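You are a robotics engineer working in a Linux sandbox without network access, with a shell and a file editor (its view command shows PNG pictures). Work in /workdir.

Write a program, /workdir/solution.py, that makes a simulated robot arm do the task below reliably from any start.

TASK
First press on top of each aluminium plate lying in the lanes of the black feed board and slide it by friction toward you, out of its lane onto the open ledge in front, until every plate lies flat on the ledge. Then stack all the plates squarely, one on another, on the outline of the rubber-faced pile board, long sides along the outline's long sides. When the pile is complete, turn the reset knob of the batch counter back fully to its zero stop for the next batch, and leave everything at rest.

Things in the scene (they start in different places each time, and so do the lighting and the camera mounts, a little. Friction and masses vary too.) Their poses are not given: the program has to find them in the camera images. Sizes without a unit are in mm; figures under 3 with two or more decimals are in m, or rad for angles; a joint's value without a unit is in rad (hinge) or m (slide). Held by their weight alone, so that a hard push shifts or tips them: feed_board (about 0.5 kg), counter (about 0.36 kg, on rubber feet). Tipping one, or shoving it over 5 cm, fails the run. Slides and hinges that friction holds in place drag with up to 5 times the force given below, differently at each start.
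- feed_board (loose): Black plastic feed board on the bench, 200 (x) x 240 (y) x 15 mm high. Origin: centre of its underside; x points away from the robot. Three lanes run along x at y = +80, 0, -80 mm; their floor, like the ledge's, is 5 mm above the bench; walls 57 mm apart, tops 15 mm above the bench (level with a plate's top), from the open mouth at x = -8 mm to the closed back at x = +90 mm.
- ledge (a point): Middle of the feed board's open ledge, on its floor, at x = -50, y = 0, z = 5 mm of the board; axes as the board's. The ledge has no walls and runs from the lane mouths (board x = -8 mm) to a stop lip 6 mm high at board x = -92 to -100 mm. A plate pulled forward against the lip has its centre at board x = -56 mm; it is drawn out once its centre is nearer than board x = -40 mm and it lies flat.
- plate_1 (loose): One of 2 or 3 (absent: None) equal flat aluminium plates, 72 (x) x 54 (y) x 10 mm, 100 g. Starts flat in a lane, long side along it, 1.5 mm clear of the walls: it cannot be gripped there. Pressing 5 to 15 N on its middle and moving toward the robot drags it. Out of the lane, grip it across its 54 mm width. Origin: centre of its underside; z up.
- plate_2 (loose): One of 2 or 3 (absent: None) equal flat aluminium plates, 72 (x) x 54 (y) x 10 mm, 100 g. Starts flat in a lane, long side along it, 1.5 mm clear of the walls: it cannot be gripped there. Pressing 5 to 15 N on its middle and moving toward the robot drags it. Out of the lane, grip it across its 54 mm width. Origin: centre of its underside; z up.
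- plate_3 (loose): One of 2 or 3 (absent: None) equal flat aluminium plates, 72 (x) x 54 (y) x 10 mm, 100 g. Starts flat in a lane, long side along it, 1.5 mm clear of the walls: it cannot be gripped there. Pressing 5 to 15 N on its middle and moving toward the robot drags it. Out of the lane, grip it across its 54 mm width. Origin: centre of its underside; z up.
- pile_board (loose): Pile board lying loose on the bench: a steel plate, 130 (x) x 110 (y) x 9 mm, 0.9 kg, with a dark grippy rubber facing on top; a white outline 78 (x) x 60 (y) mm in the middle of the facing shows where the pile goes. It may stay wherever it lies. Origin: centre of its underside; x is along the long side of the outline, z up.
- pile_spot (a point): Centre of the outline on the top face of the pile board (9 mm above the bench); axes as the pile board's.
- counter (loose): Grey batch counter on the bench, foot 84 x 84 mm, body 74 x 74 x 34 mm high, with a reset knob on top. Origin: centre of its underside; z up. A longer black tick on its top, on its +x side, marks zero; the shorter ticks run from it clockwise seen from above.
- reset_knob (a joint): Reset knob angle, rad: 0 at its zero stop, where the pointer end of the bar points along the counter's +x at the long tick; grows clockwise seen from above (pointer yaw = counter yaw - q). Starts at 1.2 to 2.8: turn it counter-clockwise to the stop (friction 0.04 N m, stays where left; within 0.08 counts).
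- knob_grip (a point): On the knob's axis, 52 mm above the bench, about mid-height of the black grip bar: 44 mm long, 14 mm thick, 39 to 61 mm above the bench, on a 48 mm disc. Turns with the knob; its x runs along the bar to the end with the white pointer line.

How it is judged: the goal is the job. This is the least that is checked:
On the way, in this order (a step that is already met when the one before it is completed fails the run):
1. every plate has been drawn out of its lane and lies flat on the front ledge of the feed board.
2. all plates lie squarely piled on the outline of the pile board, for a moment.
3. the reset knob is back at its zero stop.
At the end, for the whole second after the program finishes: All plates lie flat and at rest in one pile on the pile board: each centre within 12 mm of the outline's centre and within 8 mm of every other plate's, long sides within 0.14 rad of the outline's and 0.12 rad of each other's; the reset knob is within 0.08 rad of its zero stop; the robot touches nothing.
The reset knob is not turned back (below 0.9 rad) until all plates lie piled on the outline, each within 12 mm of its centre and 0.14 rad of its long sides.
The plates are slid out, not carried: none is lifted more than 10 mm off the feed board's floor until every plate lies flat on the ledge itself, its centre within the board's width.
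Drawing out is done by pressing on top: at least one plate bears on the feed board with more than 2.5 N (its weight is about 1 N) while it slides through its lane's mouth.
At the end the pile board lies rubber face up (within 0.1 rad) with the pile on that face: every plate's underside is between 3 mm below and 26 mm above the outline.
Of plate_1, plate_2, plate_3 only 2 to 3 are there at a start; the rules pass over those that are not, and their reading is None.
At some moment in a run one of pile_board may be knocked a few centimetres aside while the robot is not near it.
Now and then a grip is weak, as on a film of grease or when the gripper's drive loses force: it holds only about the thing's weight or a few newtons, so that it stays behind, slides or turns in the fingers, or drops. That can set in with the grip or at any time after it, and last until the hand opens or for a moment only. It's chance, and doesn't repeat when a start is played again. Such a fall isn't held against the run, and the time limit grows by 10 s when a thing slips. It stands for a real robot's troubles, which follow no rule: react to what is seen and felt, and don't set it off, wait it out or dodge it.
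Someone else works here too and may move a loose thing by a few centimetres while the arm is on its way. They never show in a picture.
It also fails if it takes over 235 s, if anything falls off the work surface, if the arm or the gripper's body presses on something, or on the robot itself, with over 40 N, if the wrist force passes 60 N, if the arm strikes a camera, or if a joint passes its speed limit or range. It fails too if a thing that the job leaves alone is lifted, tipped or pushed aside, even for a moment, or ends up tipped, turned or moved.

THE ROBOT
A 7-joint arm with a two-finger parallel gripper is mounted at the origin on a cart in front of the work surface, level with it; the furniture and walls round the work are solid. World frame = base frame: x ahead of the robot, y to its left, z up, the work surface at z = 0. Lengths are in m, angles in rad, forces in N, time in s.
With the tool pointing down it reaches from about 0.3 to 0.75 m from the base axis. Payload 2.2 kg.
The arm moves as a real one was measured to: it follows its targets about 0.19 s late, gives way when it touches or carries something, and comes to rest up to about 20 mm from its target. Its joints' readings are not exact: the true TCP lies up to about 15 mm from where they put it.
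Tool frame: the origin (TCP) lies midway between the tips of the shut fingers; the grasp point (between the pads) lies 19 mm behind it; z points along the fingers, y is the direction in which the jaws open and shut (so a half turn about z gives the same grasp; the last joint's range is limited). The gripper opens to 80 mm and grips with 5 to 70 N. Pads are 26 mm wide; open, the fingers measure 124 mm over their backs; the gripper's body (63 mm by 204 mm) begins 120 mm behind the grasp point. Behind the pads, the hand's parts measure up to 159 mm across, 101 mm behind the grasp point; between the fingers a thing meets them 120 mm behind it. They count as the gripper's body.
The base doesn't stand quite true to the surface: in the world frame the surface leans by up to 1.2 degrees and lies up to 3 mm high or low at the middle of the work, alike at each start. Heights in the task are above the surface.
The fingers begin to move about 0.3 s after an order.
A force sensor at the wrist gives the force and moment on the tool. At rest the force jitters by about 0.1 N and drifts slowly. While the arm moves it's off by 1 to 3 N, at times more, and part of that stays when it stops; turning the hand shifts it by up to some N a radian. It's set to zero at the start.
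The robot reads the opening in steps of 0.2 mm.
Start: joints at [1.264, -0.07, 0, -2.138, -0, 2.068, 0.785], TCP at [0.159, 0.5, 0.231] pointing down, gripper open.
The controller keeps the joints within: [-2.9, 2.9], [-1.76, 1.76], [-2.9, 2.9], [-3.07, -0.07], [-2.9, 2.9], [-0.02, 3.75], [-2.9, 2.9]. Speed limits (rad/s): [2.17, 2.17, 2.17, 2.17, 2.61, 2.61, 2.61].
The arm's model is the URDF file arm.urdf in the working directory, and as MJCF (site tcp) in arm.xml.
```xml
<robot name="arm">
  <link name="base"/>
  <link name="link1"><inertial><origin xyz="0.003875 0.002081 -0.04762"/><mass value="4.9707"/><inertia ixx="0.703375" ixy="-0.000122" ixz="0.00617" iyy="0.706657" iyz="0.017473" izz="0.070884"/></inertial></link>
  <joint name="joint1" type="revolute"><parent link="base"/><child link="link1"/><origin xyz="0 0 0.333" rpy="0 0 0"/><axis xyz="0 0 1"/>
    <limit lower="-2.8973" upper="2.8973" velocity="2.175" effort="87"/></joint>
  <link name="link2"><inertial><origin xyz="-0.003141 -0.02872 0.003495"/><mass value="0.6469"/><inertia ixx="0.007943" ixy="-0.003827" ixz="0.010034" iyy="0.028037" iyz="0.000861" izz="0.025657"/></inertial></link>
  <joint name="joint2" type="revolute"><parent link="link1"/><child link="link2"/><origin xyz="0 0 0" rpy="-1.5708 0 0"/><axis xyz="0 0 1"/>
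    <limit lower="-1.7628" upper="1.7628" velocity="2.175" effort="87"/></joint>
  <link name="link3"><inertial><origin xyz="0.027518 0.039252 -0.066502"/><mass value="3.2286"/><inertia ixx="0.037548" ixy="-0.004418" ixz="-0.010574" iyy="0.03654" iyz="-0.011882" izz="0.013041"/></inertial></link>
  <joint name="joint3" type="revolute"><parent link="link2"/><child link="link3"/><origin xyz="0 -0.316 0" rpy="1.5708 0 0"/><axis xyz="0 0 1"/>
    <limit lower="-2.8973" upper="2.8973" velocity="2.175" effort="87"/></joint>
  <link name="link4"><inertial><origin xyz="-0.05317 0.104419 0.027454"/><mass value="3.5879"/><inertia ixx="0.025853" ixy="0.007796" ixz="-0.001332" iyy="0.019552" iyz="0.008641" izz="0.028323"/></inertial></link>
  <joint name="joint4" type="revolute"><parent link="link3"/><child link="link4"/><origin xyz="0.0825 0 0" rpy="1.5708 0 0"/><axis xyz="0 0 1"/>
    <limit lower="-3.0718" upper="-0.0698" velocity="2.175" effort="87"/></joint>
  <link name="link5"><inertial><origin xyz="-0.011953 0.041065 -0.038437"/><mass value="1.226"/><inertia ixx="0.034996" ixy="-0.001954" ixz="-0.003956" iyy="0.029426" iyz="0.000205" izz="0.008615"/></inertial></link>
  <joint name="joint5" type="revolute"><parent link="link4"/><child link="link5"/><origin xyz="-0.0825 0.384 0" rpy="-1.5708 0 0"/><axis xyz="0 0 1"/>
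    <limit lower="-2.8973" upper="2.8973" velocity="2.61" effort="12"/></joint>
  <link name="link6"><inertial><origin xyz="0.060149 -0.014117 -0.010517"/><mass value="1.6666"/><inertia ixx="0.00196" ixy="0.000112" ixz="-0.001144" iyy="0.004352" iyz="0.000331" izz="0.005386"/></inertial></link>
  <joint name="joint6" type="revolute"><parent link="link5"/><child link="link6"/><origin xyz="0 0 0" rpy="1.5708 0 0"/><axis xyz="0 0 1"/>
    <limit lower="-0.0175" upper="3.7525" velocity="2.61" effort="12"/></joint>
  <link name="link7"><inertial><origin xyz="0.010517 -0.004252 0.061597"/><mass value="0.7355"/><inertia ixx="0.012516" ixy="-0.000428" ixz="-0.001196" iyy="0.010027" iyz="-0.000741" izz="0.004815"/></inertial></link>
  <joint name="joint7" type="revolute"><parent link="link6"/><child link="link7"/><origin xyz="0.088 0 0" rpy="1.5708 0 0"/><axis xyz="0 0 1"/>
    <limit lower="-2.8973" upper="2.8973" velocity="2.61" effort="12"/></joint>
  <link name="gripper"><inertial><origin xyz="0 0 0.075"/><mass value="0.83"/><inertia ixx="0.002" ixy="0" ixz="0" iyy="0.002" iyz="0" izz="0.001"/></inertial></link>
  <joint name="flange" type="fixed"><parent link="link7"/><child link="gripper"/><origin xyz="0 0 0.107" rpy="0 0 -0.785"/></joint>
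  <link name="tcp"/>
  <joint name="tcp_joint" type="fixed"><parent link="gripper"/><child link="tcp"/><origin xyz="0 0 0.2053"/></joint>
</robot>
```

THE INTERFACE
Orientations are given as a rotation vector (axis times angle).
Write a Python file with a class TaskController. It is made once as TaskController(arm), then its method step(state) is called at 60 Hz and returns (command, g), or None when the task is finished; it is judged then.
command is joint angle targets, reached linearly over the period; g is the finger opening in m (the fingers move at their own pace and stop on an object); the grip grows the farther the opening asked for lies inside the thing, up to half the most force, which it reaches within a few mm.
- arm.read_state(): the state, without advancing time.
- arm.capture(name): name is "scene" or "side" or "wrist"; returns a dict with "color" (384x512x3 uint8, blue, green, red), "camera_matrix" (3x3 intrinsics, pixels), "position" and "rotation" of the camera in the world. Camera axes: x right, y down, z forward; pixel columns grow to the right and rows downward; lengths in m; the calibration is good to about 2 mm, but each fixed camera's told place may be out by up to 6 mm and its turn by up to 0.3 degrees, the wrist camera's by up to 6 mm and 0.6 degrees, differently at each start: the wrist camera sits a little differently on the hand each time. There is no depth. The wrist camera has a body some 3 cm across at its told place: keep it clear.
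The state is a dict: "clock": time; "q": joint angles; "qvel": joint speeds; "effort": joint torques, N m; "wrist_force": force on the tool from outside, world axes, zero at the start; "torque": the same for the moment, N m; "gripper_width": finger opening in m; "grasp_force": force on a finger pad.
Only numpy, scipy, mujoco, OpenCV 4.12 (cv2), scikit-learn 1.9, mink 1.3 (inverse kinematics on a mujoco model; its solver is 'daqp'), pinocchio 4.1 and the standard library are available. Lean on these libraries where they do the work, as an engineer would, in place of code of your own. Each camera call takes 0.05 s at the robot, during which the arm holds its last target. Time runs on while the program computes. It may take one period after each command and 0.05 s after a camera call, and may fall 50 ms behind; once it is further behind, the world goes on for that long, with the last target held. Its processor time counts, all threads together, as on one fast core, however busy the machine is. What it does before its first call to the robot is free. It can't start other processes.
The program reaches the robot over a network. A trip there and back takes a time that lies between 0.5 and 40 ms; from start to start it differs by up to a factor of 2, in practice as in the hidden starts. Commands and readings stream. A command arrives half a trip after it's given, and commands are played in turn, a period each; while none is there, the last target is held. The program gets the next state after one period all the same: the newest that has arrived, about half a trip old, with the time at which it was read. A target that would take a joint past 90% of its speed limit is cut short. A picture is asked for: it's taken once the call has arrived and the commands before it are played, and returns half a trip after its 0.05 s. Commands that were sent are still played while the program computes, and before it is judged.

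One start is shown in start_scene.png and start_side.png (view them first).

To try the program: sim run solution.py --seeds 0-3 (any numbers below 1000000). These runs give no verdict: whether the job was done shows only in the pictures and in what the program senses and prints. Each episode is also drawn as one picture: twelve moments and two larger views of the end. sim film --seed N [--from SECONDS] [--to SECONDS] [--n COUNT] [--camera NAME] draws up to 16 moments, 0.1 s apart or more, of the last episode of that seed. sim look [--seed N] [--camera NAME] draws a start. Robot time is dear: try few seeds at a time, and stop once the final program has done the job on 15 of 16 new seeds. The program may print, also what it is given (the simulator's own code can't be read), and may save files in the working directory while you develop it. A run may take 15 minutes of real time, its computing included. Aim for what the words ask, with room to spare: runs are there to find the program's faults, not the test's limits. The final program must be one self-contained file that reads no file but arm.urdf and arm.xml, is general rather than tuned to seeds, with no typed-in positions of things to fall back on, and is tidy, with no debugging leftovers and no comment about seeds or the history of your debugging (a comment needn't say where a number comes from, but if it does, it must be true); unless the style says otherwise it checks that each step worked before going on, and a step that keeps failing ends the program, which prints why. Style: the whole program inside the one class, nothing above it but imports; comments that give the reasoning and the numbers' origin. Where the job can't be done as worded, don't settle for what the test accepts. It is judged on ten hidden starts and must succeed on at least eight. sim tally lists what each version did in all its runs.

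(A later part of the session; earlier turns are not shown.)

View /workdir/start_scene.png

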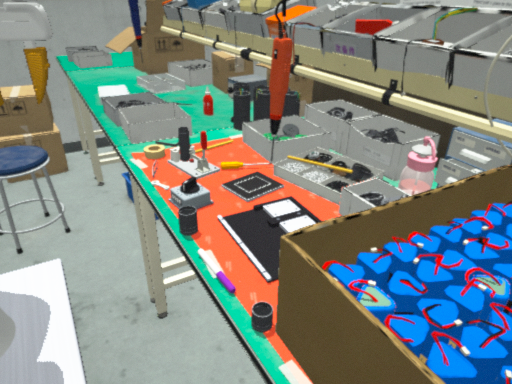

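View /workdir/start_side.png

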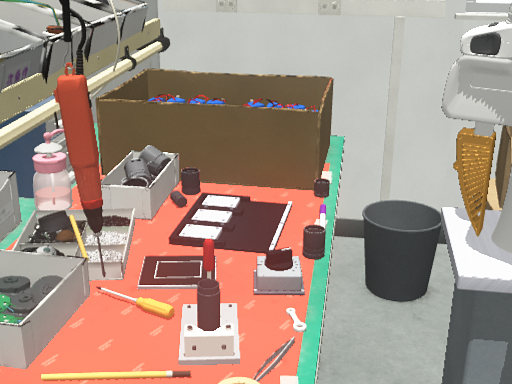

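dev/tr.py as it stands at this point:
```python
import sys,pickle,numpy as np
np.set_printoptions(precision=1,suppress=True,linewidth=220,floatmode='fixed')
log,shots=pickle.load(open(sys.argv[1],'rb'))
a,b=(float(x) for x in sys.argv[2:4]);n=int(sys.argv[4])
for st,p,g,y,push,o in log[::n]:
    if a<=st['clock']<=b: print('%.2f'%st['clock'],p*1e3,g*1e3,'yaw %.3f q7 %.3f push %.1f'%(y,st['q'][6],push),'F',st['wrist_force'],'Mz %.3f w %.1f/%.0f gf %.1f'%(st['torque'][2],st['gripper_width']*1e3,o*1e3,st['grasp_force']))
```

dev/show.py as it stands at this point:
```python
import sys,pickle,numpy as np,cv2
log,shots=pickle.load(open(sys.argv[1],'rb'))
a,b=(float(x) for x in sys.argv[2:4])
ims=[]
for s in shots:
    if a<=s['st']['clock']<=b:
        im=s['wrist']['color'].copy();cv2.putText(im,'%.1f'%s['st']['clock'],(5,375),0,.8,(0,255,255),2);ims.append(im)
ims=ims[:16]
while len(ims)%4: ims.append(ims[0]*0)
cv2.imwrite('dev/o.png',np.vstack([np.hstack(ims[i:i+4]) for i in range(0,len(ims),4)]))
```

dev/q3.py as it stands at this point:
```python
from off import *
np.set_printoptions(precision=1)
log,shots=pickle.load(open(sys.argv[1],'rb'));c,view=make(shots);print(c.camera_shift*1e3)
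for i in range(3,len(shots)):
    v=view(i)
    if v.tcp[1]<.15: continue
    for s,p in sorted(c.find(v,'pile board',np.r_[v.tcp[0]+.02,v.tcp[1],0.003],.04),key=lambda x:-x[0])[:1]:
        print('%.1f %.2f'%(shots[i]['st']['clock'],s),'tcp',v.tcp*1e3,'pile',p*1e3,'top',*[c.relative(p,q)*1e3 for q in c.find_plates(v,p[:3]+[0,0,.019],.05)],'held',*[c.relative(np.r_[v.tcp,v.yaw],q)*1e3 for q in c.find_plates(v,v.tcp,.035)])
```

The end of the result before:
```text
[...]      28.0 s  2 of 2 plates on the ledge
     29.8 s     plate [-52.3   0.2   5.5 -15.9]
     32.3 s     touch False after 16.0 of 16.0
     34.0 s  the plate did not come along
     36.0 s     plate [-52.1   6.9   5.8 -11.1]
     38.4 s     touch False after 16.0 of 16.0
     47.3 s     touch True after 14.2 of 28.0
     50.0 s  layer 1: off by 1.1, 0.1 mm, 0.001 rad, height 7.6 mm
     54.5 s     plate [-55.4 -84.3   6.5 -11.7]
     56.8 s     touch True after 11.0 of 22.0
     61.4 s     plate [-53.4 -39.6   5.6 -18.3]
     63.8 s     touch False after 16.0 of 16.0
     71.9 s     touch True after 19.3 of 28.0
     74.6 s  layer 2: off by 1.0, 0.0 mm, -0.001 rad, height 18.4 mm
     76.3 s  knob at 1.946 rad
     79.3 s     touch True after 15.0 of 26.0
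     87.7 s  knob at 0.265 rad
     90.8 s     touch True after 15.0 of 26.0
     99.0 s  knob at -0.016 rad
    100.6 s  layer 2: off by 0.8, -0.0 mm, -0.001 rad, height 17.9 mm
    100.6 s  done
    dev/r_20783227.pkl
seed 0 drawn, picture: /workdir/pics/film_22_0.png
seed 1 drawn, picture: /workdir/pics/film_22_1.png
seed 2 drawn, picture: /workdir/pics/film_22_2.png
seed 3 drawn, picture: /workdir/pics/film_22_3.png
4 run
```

```bash
cd /workdir; python dev/tr.py dev/r_20783227.pkl 31.5 35 5;  python dev/tr.py dev/r_20783227.pkl 63 72 12; python dev/show.py dev/r_20789400.pkl 27 63; cp dev/o.png dev/o0.png;python dev/show.py dev/r_20783227.pkl 27 76; python dev/q3.py dev/r_20783227.pkl
```

View /workdir/dev/o0.png

View /workdir/dev/o.png

```text
31.53 [497.2 -25.7  23.9] [497.2 -25.4  21.3] yaw 0.021 q7 0.713 push 0.0 F [ 0.3 -0.9 -0.0] Mz -0.008 w 70.1/70 gf 0.0
31.62 [497.2 -25.7  22.1] [497.2 -25.4  19.6] yaw 0.021 q7 0.713 push 0.0 F [ 0.2 -1.2  0.1] Mz -0.007 w 70.1/70 gf 0.0
31.70 [497.2 -25.6  20.4] [497.2 -25.4  18.0] yaw 0.021 q7 0.713 push 0.0 F [ 0.3 -1.2  0.0] Mz -0.012 w 70.1/70 gf 0.0
31.78 [497.2 -25.6  18.8] [497.2 -25.4  16.3] yaw 0.021 q7 0.713 push 0.0 F [ 0.2 -1.3 -0.2] Mz -0.010 w 70.1/70 gf 0.0
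31.87 [497.2 -25.6  17.1] [497.2 -25.4  14.6] yaw 0.021 q7 0.713 push 0.0 F [ 0.2 -1.3 -0.4] Mz -0.009 w 70.1/70 gf 0.0
31.95 [497.2 -25.5  15.5] [497.2 -25.4  13.0] yaw 0.021 q7 0.713 push 0.0 F [ 0.4 -1.3  0.0] Mz -0.009 w 70.1/70 gf 0.0
32.03 [497.2 -25.5  13.9] [497.2 -25.4  11.3] yaw 0.021 q7 0.713 push 0.0 F [ 0.3 -1.6  0.1] Mz -0.001 w 70.1/70 gf 0.0
32.12 [497.2 -25.5  12.2] [497.2 -25.4  10.8] yaw 0.021 q7 0.713 push 0.0 F [ 0.2 -1.2  0.2] Mz -0.008 w 70.1/70 gf 0.0
32.20 [497.3 -25.5  11.0] [497.2 -25.4  10.8] yaw 0.021 q7 0.713 push 0.0 F [-0.1 -1.2  0.1] Mz -0.016 w 70.1/70 gf 0.8
32.28 [497.4 -25.5  11.0] [497.2 -25.4  10.8] yaw 0.021 q7 0.713 push 0.0 F [-0.1 -1.1  1.1] Mz -0.023 w 70.1/44 gf 0.6
32.37 [497.4 -25.5  11.0] [497.2 -25.4  10.8] yaw 0.021 q7 0.714 push 0.0 F [-0.2 -1.4  1.1] Mz -0.025 w 70.1/44 gf 0.6
32.45 [497.4 -25.5  11.0] [497.2 -25.4  10.8] yaw 0.021 q7 0.714 push 0.0 F [-0.2 -1.4  1.2] Mz -0.022 w 70.1/44 gf 0.6
32.53 [497.4 -25.5  11.0] [497.2 -25.4  10.8] yaw 0.021 q7 0.714 push 0.0 F [-0.3 -1.3  1.2] Mz -0.021 w 70.1/44 gf 0.6
32.62 [497.4 -25.5  11.0] [497.2 -25.4  10.8] yaw 0.021 q7 0.714 push 0.0 F [ 0.3 -1.9  1.0] Mz -0.011 w 69.2/44 gf 0.6
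32.70 [497.4 -25.5  11.0] [497.2 -25.4  10.8] yaw 0.021 q7 0.714 push 0.0 F [ 0.3 -1.7  0.9] Mz -0.014 w 63.0/44 gf 0.4
32.78 [497.4 -25.5  11.0] [497.2 -25.4  10.8] yaw 0.021 q7 0.714 push 0.0 F [ 0.2 -2.2  0.5] Mz 0.024 w 55.2/44 gf 0.5
32.87 [497.4 -25.5  11.0] [497.2 -25.4  10.8] yaw 0.021 q7 0.714 push 0.0 F [ 0.1 -1.6 -0.0] Mz -0.011 w 51.5/44 gf 35.1
32.95 [497.4 -25.5  11.0] [497.2 -25.4  10.8] yaw 0.021 q7 0.714 push 0.0 F [ 0.2 -1.5  0.3] Mz -0.012 w 51.5/44 gf 35.1
33.03 [497.4 -25.5  11.0] [497.2 -25.4  10.8] yaw 0.021 q7 0.714 push 0.0 F [ 0.1 -1.4  0.3] Mz -0.011 w 53.2/44 gf 4.4
33.12 [497.4 -25.5  11.0] [497.2 -25.4  10.8] yaw 0.021 q7 0.714 push 0.0 F [ 0.2 -1.3  0.4] Mz -0.009 w 53.2/44 gf 3.6
33.20 [497.4 -25.5  11.0] [497.2 -25.4  11.0] yaw 0.021 q7 0.714 push 0.0 F [ 0.2 -1.3  0.3] Mz -0.010 w 53.2/44 gf 3.5
33.28 [497.4 -25.5  11.0] [497.2 -25.4  13.4] yaw 0.021 q7 0.714 push 0.0 F [ 0.2 -1.3  0.4] Mz -0.008 w 53.2/44 gf 3.5
33.37 [497.5 -25.5  11.3] [497.2 -25.4  20.0] yaw 0.021 q7 0.714 push 0.0 F [ 0.3 -1.6 -1.0] Mz -0.013 w 53.2/44 gf 3.5
33.45 [497.9 -25.5  14.8] [497.2 -25.4  30.8] yaw 0.021 q7 0.714 push 0.0 F [ 0.6 -1.9 -1.4] Mz -0.007 w 53.0/44 gf 3.5
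33.53 [498.2 -25.5  23.0] [497.2 -25.4  44.2] yaw 0.021 q7 0.714 push 0.0 F [ 0.7 -2.3 -0.1] Mz 0.012 w 47.7/44 gf 0.0
33.62 [498.4 -25.4  35.4] [497.2 -25.4  58.2] yaw 0.021 q7 0.714 push 0.0 F [ 0.9 -1.2 -0.8] Mz -0.009 w 44.7/44 gf 0.0
33.70 [498.8 -25.3  50.0] [497.2 -25.4  70.2] yaw 0.021 q7 0.714 push 0.0 F [ 0.6 -0.8 -0.4] Mz -0.011 w 44.1/44 gf 0.0
33.78 [499.2 -25.3  64.0] [497.2 -25.4  78.6] yaw 0.021 q7 0.714 push 0.0 F [ 0.8 -0.9  0.9] Mz -0.006 w 44.1/44 gf 0.0
33.87 [499.2 -25.3  74.7] [497.2 -25.4  82.6] yaw 0.021 q7 0.714 push 0.0 F [ 0.1 -0.4  0.9] Mz -0.012 w 44.1/44 gf 0.0
33.95 [498.8 -25.2  80.7] [497.2 -25.4  83.3] yaw 0.021 q7 0.714 push 0.0 F [ 0.3 -1.5  0.5] Mz -0.010 w 44.1/44 gf 0.0
34.03 [498.3 -25.2  82.3] [497.2 -25.4  83.3] yaw 0.021 q7 0.714 push 0.0 F [ 0.2 -1.4  0.5] Mz -0.011 w 44.1/70 gf 0.0
34.12 [498.0 -25.2  82.2] [497.2 -25.4  83.3] yaw 0.021 q7 0.714 push 0.0 F [ 0.3 -1.3 -0.1] Mz -0.007 w 44.1/70 gf 0.0
34.20 [497.9 -25.2  82.2] [497.2 -25.4  83.3] yaw 0.021 q7 0.714 push 0.0 F [ 0.4 -1.3 -0.2] Mz -0.017 w 44.1/70 gf 0.0
34.28 [497.8 -25.2  82.2] [497.2 -25.4  83.3] yaw 0.021 q7 0.714 push 0.0 F [ 0.3 -1.2 -0.2] Mz -0.009 w 44.1/70 gf 0.0
34.37 [497.7 -25.2  82.1] [497.2 -25.4  83.3] yaw 0.021 q7 0.714 push 0.0 F [ 0.4 -1.3 -0.2] Mz -0.009 w 48.1/70 gf 0.0
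34.45 [497.6 -25.2  82.1] [497.2 -25.4  83.3] yaw 0.021 q7 0.714 push 0.0 F [ 0.4 -1.2 -0.1] Mz -0.010 w 55.6/70 gf 0.0
34.53 [497.6 -25.2  82.1] [497.2 -25.4  83.3] yaw 0.021 q7 0.714 push 0.0 F [ 0.5 -1.0 -0.2] Mz -0.011 w 63.9/70 gf 0.0
34.62 [497.5 -25.2  82.2] [497.2 -25.4  83.3] yaw 0.021 q7 0.714 push 0.0 F [ 0.5 -1.2 -0.3] Mz -0.009 w 68.8/70 gf 0.0
34.70 [497.4 -25.2  82.3] [497.2 -25.4  83.3] yaw 0.021 q7 0.714 push 0.0 F [ 0.4 -1.1 -0.1] Mz -0.009 w 69.9/70 gf 0.0
34.78 [497.4 -25.2  82.4] [497.2 -25.4  83.3] yaw 0.021 q7 0.714 push 0.0 F [ 0.3 -1.2 -0.3] Mz -0.013 w 69.9/70 gf 0.0
34.87 [497.4 -25.2  82.6] [497.2 -25.4  83.3] yaw 0.021 q7 0.714 push 0.0 F [ 0.3 -1.3 -0.1] Mz -0.010 w 70.1/70 gf 0.0
34.95 [497.4 -25.2  82.8] [495.5 -25.5  83.5] yaw 0.021 q7 0.714 push 0.0 F [ 0.5 -1.0 -0.2] Mz -0.008 w 70.1/70 gf 0.0
63.19 [497.2 -65.0  22.1] [497.5 -65.2  19.6] yaw 0.018 q7 0.636 push 0.0 F [ 0.3 -0.9  0.2] Mz -0.011 w 70.1/70 gf 0.0
63.39 [497.3 -65.0  18.1] [497.5 -65.2  15.6] yaw 0.018 q7 0.636 push 0.0 F [ 0.2 -1.3  0.3] Mz -0.006 w 70.1/70 gf 0.0
63.59 [497.5 -65.0  14.2] [497.5 -65.2  11.6] yaw 0.018 q7 0.636 push 0.0 F [ 0.1 -1.4 -0.0] Mz -0.005 w 70.1/70 gf 0.0
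63.79 [497.9 -65.1  11.5] [497.5 -65.2  11.1] yaw 0.018 q7 0.636 push 0.0 F [-0.2 -1.1  1.6] Mz -0.034 w 70.1/70 gf 0.6
63.99 [498.1 -65.1  11.6] [497.5 -65.2  11.1] yaw 0.018 q7 0.636 push 0.0 F [-0.3 -1.1  1.0] Mz -0.030 w 70.1/44 gf 0.5
64.19 [498.1 -65.1  11.6] [497.5 -65.2  11.1] yaw 0.018 q7 0.636 push 0.0 F [ 0.5 -1.7  0.9] Mz -0.021 w 68.4/44 gf 0.5
64.39 [498.2 -65.2  11.6] [497.5 -65.2  11.1] yaw 0.018 q7 0.636 push 0.0 F [ 0.4 -2.0  0.6] Mz 0.018 w 50.5/44 gf 32.7
64.59 [498.2 -65.2  11.6] [497.5 -65.2  11.3] yaw 0.018 q7 0.636 push 0.0 F [ 0.3 -1.8  0.5] Mz -0.006 w 49.6/44 gf 35.1
64.79 [498.2 -65.2  12.5] [497.5 -65.2  24.1] yaw 0.018 q7 0.636 push 0.0 F [-0.0 -1.5 -2.2] Mz -0.009 w 49.6/44 gf 35.0
64.99 [497.9 -65.1  30.9] [497.5 -65.2  55.7] yaw 0.018 q7 0.636 push 0.0 F [ 0.7 -0.5 -2.1] Mz -0.011 w 49.6/44 gf 35.0
65.19 [498.3 -65.2  63.8] [497.5 -65.2  80.0] yaw 0.018 q7 0.636 push 0.0 F [ 0.2 -0.7 -0.8] Mz -0.009 w 49.6/44 gf 35.0
65.39 [497.6 -65.1  79.9] [497.5 -65.1  83.6] yaw 0.018 q7 0.636 push 0.0 F [ 0.1 -1.2 -0.4] Mz -0.011 w 49.6/44 gf 35.0
65.59 [497.3 -63.2  80.3] [497.2 -51.4  83.6] yaw 0.018 q7 0.639 push 0.0 F [ 0.3 -2.3 -1.3] Mz -0.004 w 49.6/44 gf 35.0
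65.79 [497.0 -38.7  80.7] [496.4 -10.3  83.6] yaw 0.018 q7 0.688 push 0.0 F [ 0.4 -2.4 -1.9] Mz -0.005 w 49.6/44 gf 35.0
65.99 [496.0   9.6  81.1] [495.5  39.2  83.6] yaw 0.018 q7 0.785 push 0.0 F [ 0.2 -1.5 -1.0] Mz -0.004 w 49.6/44 gf 35.0
66.19 [494.2  54.5  81.6] [494.9  69.6  83.6] yaw 0.018 q7 0.876 push 0.0 F [-0.5  1.2 -0.9] Mz -0.005 w 49.6/44 gf 35.0
66.39 [493.6  73.1  82.4] [494.8  74.4  83.6] yaw 0.018 q7 0.915 push 0.0 F [ 0.2  0.1 -0.9] Mz -0.010 w 49.6/44 gf 35.0
66.59 [494.0  74.8  82.4] [499.2  84.7  83.6] yaw 0.029 q7 0.916 push 0.0 F [-0.1 -2.5 -0.9] Mz -0.008 w 49.6/44 gf 35.0
66.79 [502.9  94.9  82.9] [515.4 122.3  83.6] yaw 0.070 q7 0.929 push 0.0 F [-0.5 -2.4 -0.8] Mz -0.012 w 49.6/44 gf 35.0
66.99 [524.1 141.7  83.5] [539.0 177.6  83.6] yaw 0.129 q7 0.955 push 0.0 F [ 0.3 -1.7 -0.2] Mz -0.007 w 49.6/44 gf 35.0
67.19 [549.2 197.5  83.6] [560.0 226.7  83.6] yaw 0.182 q7 0.977 push 0.0 F [ 0.3 -0.1 -2.0] Mz -0.001 w 49.6/44 gf 35.0
67.39 [566.4 238.6  82.9] [570.1 250.2  83.6] yaw 0.207 q7 0.987 push 0.0 F [ 0.3  0.8 -0.4] Mz 0.002 w 49.6/44 gf 35.0
67.59 [571.0 251.8  82.0] [571.1 252.5  83.6] yaw 0.210 q7 0.990 push 0.0 F [ 0.7 -0.2 -1.2] Mz -0.005 w 49.6/44 gf 35.0
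67.79 [570.7 251.9  81.8] [571.1 252.5  83.6] yaw 0.210 q7 0.991 push 0.0 F [ 0.3 -1.1 -1.2] Mz -0.006 w 49.6/44 gf 35.0
67.99 [570.7 251.9  81.8] [571.1 252.5  83.5] yaw 0.210 q7 0.991 push 0.0 F [ 0.2 -1.0 -1.1] Mz -0.008 w 49.6/44 gf 35.0
68.46 [570.8 252.1  81.8] [573.2 252.7  74.9] yaw 0.209 q7 0.991 push 0.0 F [ 0.4 -1.1 -0.2] Mz -0.008 w 49.6/44 gf 35.0
68.66 [573.3 252.9  66.7] [578.9 253.4  51.2] yaw 0.208 q7 0.991 push 0.0 F [-0.3 -0.5 -1.4] Mz 0.000 w 49.6/44 gf 35.0
68.86 [578.9 253.6  42.8] [582.2 253.8  37.6] yaw 0.207 q7 0.991 push 0.0 F [ 0.7 -1.0 -1.8] Mz -0.003 w 49.6/44 gf 35.0
69.06 [581.2 253.7  37.0] [582.3 253.8  37.3] yaw 0.207 q7 0.991 push 0.0 F [ 0.5 -0.9 -0.8] Mz -0.001 w 49.6/44 gf 35.0
69.26 [581.9 254.0  37.5] [582.3 253.8  37.3] yaw 0.207 q7 0.991 push 0.0 F [ 0.3 -1.0 -1.1] Mz -0.013 w 49.6/44 gf 35.0
69.66 [582.2 254.0  37.6] [582.3 253.8  37.1] yaw 0.208 q7 0.990 push 0.0 F [ 0.3 -1.2 -1.2] Mz -0.011 w 49.6/44 gf 35.0
69.86 [582.2 253.8  37.2] [582.0 253.4  36.0] yaw 0.209 q7 0.989 push 0.0 F [ 0.4 -1.3 -1.2] Mz -0.008 w 49.6/44 gf 35.0
70.06 [582.4 253.6  36.7] [582.0 253.4  36.0] yaw 0.209 q7 0.988 push 0.0 F [ 0.4 -1.1 -1.1] Mz -0.006 w 49.6/44 gf 35.0
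70.26 [582.4 253.6  36.2] [582.0 253.4  34.7] yaw 0.209 q7 0.987 push 0.0 F [ 0.5 -1.1 -1.1] Mz -0.005 w 49.6/44 gf 35.0
70.46 [582.3 253.5  33.3] [582.0 253.4  30.8] yaw 0.209 q7 0.987 push 0.0 F [ 0.3 -0.8 -1.1] Mz -0.006 w 49.6/44 gf 35.0
70.66 [582.2 253.5  29.1] [582.0 253.4  26.8] yaw 0.209 q7 0.987 push 0.0 F [ 0.6 -0.8 -1.4] Mz -0.008 w 49.6/44 gf 35.0
70.86 [582.2 253.5  25.3] [582.0 253.4  22.8] yaw 0.209 q7 0.987 push 0.0 F [ 0.3 -1.0 -1.0] Mz -0.003 w 49.6/44 gf 35.0
71.06 [582.2 253.5  21.4] [582.0 253.4  18.8] yaw 0.209 q7 0.987 push 0.0 F [ 0.3 -1.3  0.0] Mz -0.010 w 51.3/44 gf 14.5
71.26 [582.7 253.5  20.3] [582.0 253.4  14.8] yaw 0.209 q7 0.987 push 0.0 F [ 0.1 -1.3  0.8] Mz -0.006 w 52.8/44 gf 7.4
71.46 [583.1 253.6  17.4] [582.0 253.4  10.8] yaw 0.209 q7 0.986 push 0.0 F [ 0.7 -1.0  0.8] Mz -0.002 w 53.0/44 gf 7.4
71.66 [583.2 253.6  16.9] [582.0 253.4  13.6] yaw 0.209 q7 0.986 push 0.0 F [-0.7 -1.9  3.4] Mz -0.006 w 50.7/44 gf 35.0
71.86 [583.2 253.6  17.0] [582.0 253.4  16.7] yaw 0.209 q7 0.986 push 0.0 F [-0.0 -1.5  1.9] Mz -0.007 w 50.7/70 gf 35.0
[ 1.  -1.1  5.3]
Traceback (most recent call last):
  File "/workdir/dev/q3.py", line 7, in <module>
    for s,p in sorted(c.find(v,'pile board',np.r_[v.tcp[0]+.02,v.tcp[1],0.003],.04),key=lambda x:-x[0])[:1]:
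                      ~~~~~~^^^^^^^^^^^^^^^^^^^^^^^^^^^^^^^^^^^^^^^^^^^^^^^^^^^^^^^
  File "/workdir/solution.py", line 674, in find
    for score, pose in self.match(view, self.shapes[name], near, reach, 3):
                       ~~~~~~~~~~^^^^^^^^^^^^^^^^^^^^^^^^^^^^^^^^^^^^^^^^^
  File "/workdir/solution.py", line 625, in match
    yaws = near[3] + np.arange(-shape.yaw_range, shape.yaw_range, 2 * step / radius)
           ~~~~^^^
IndexError: index 3 is out of bounds for axis 0 with size 3
```

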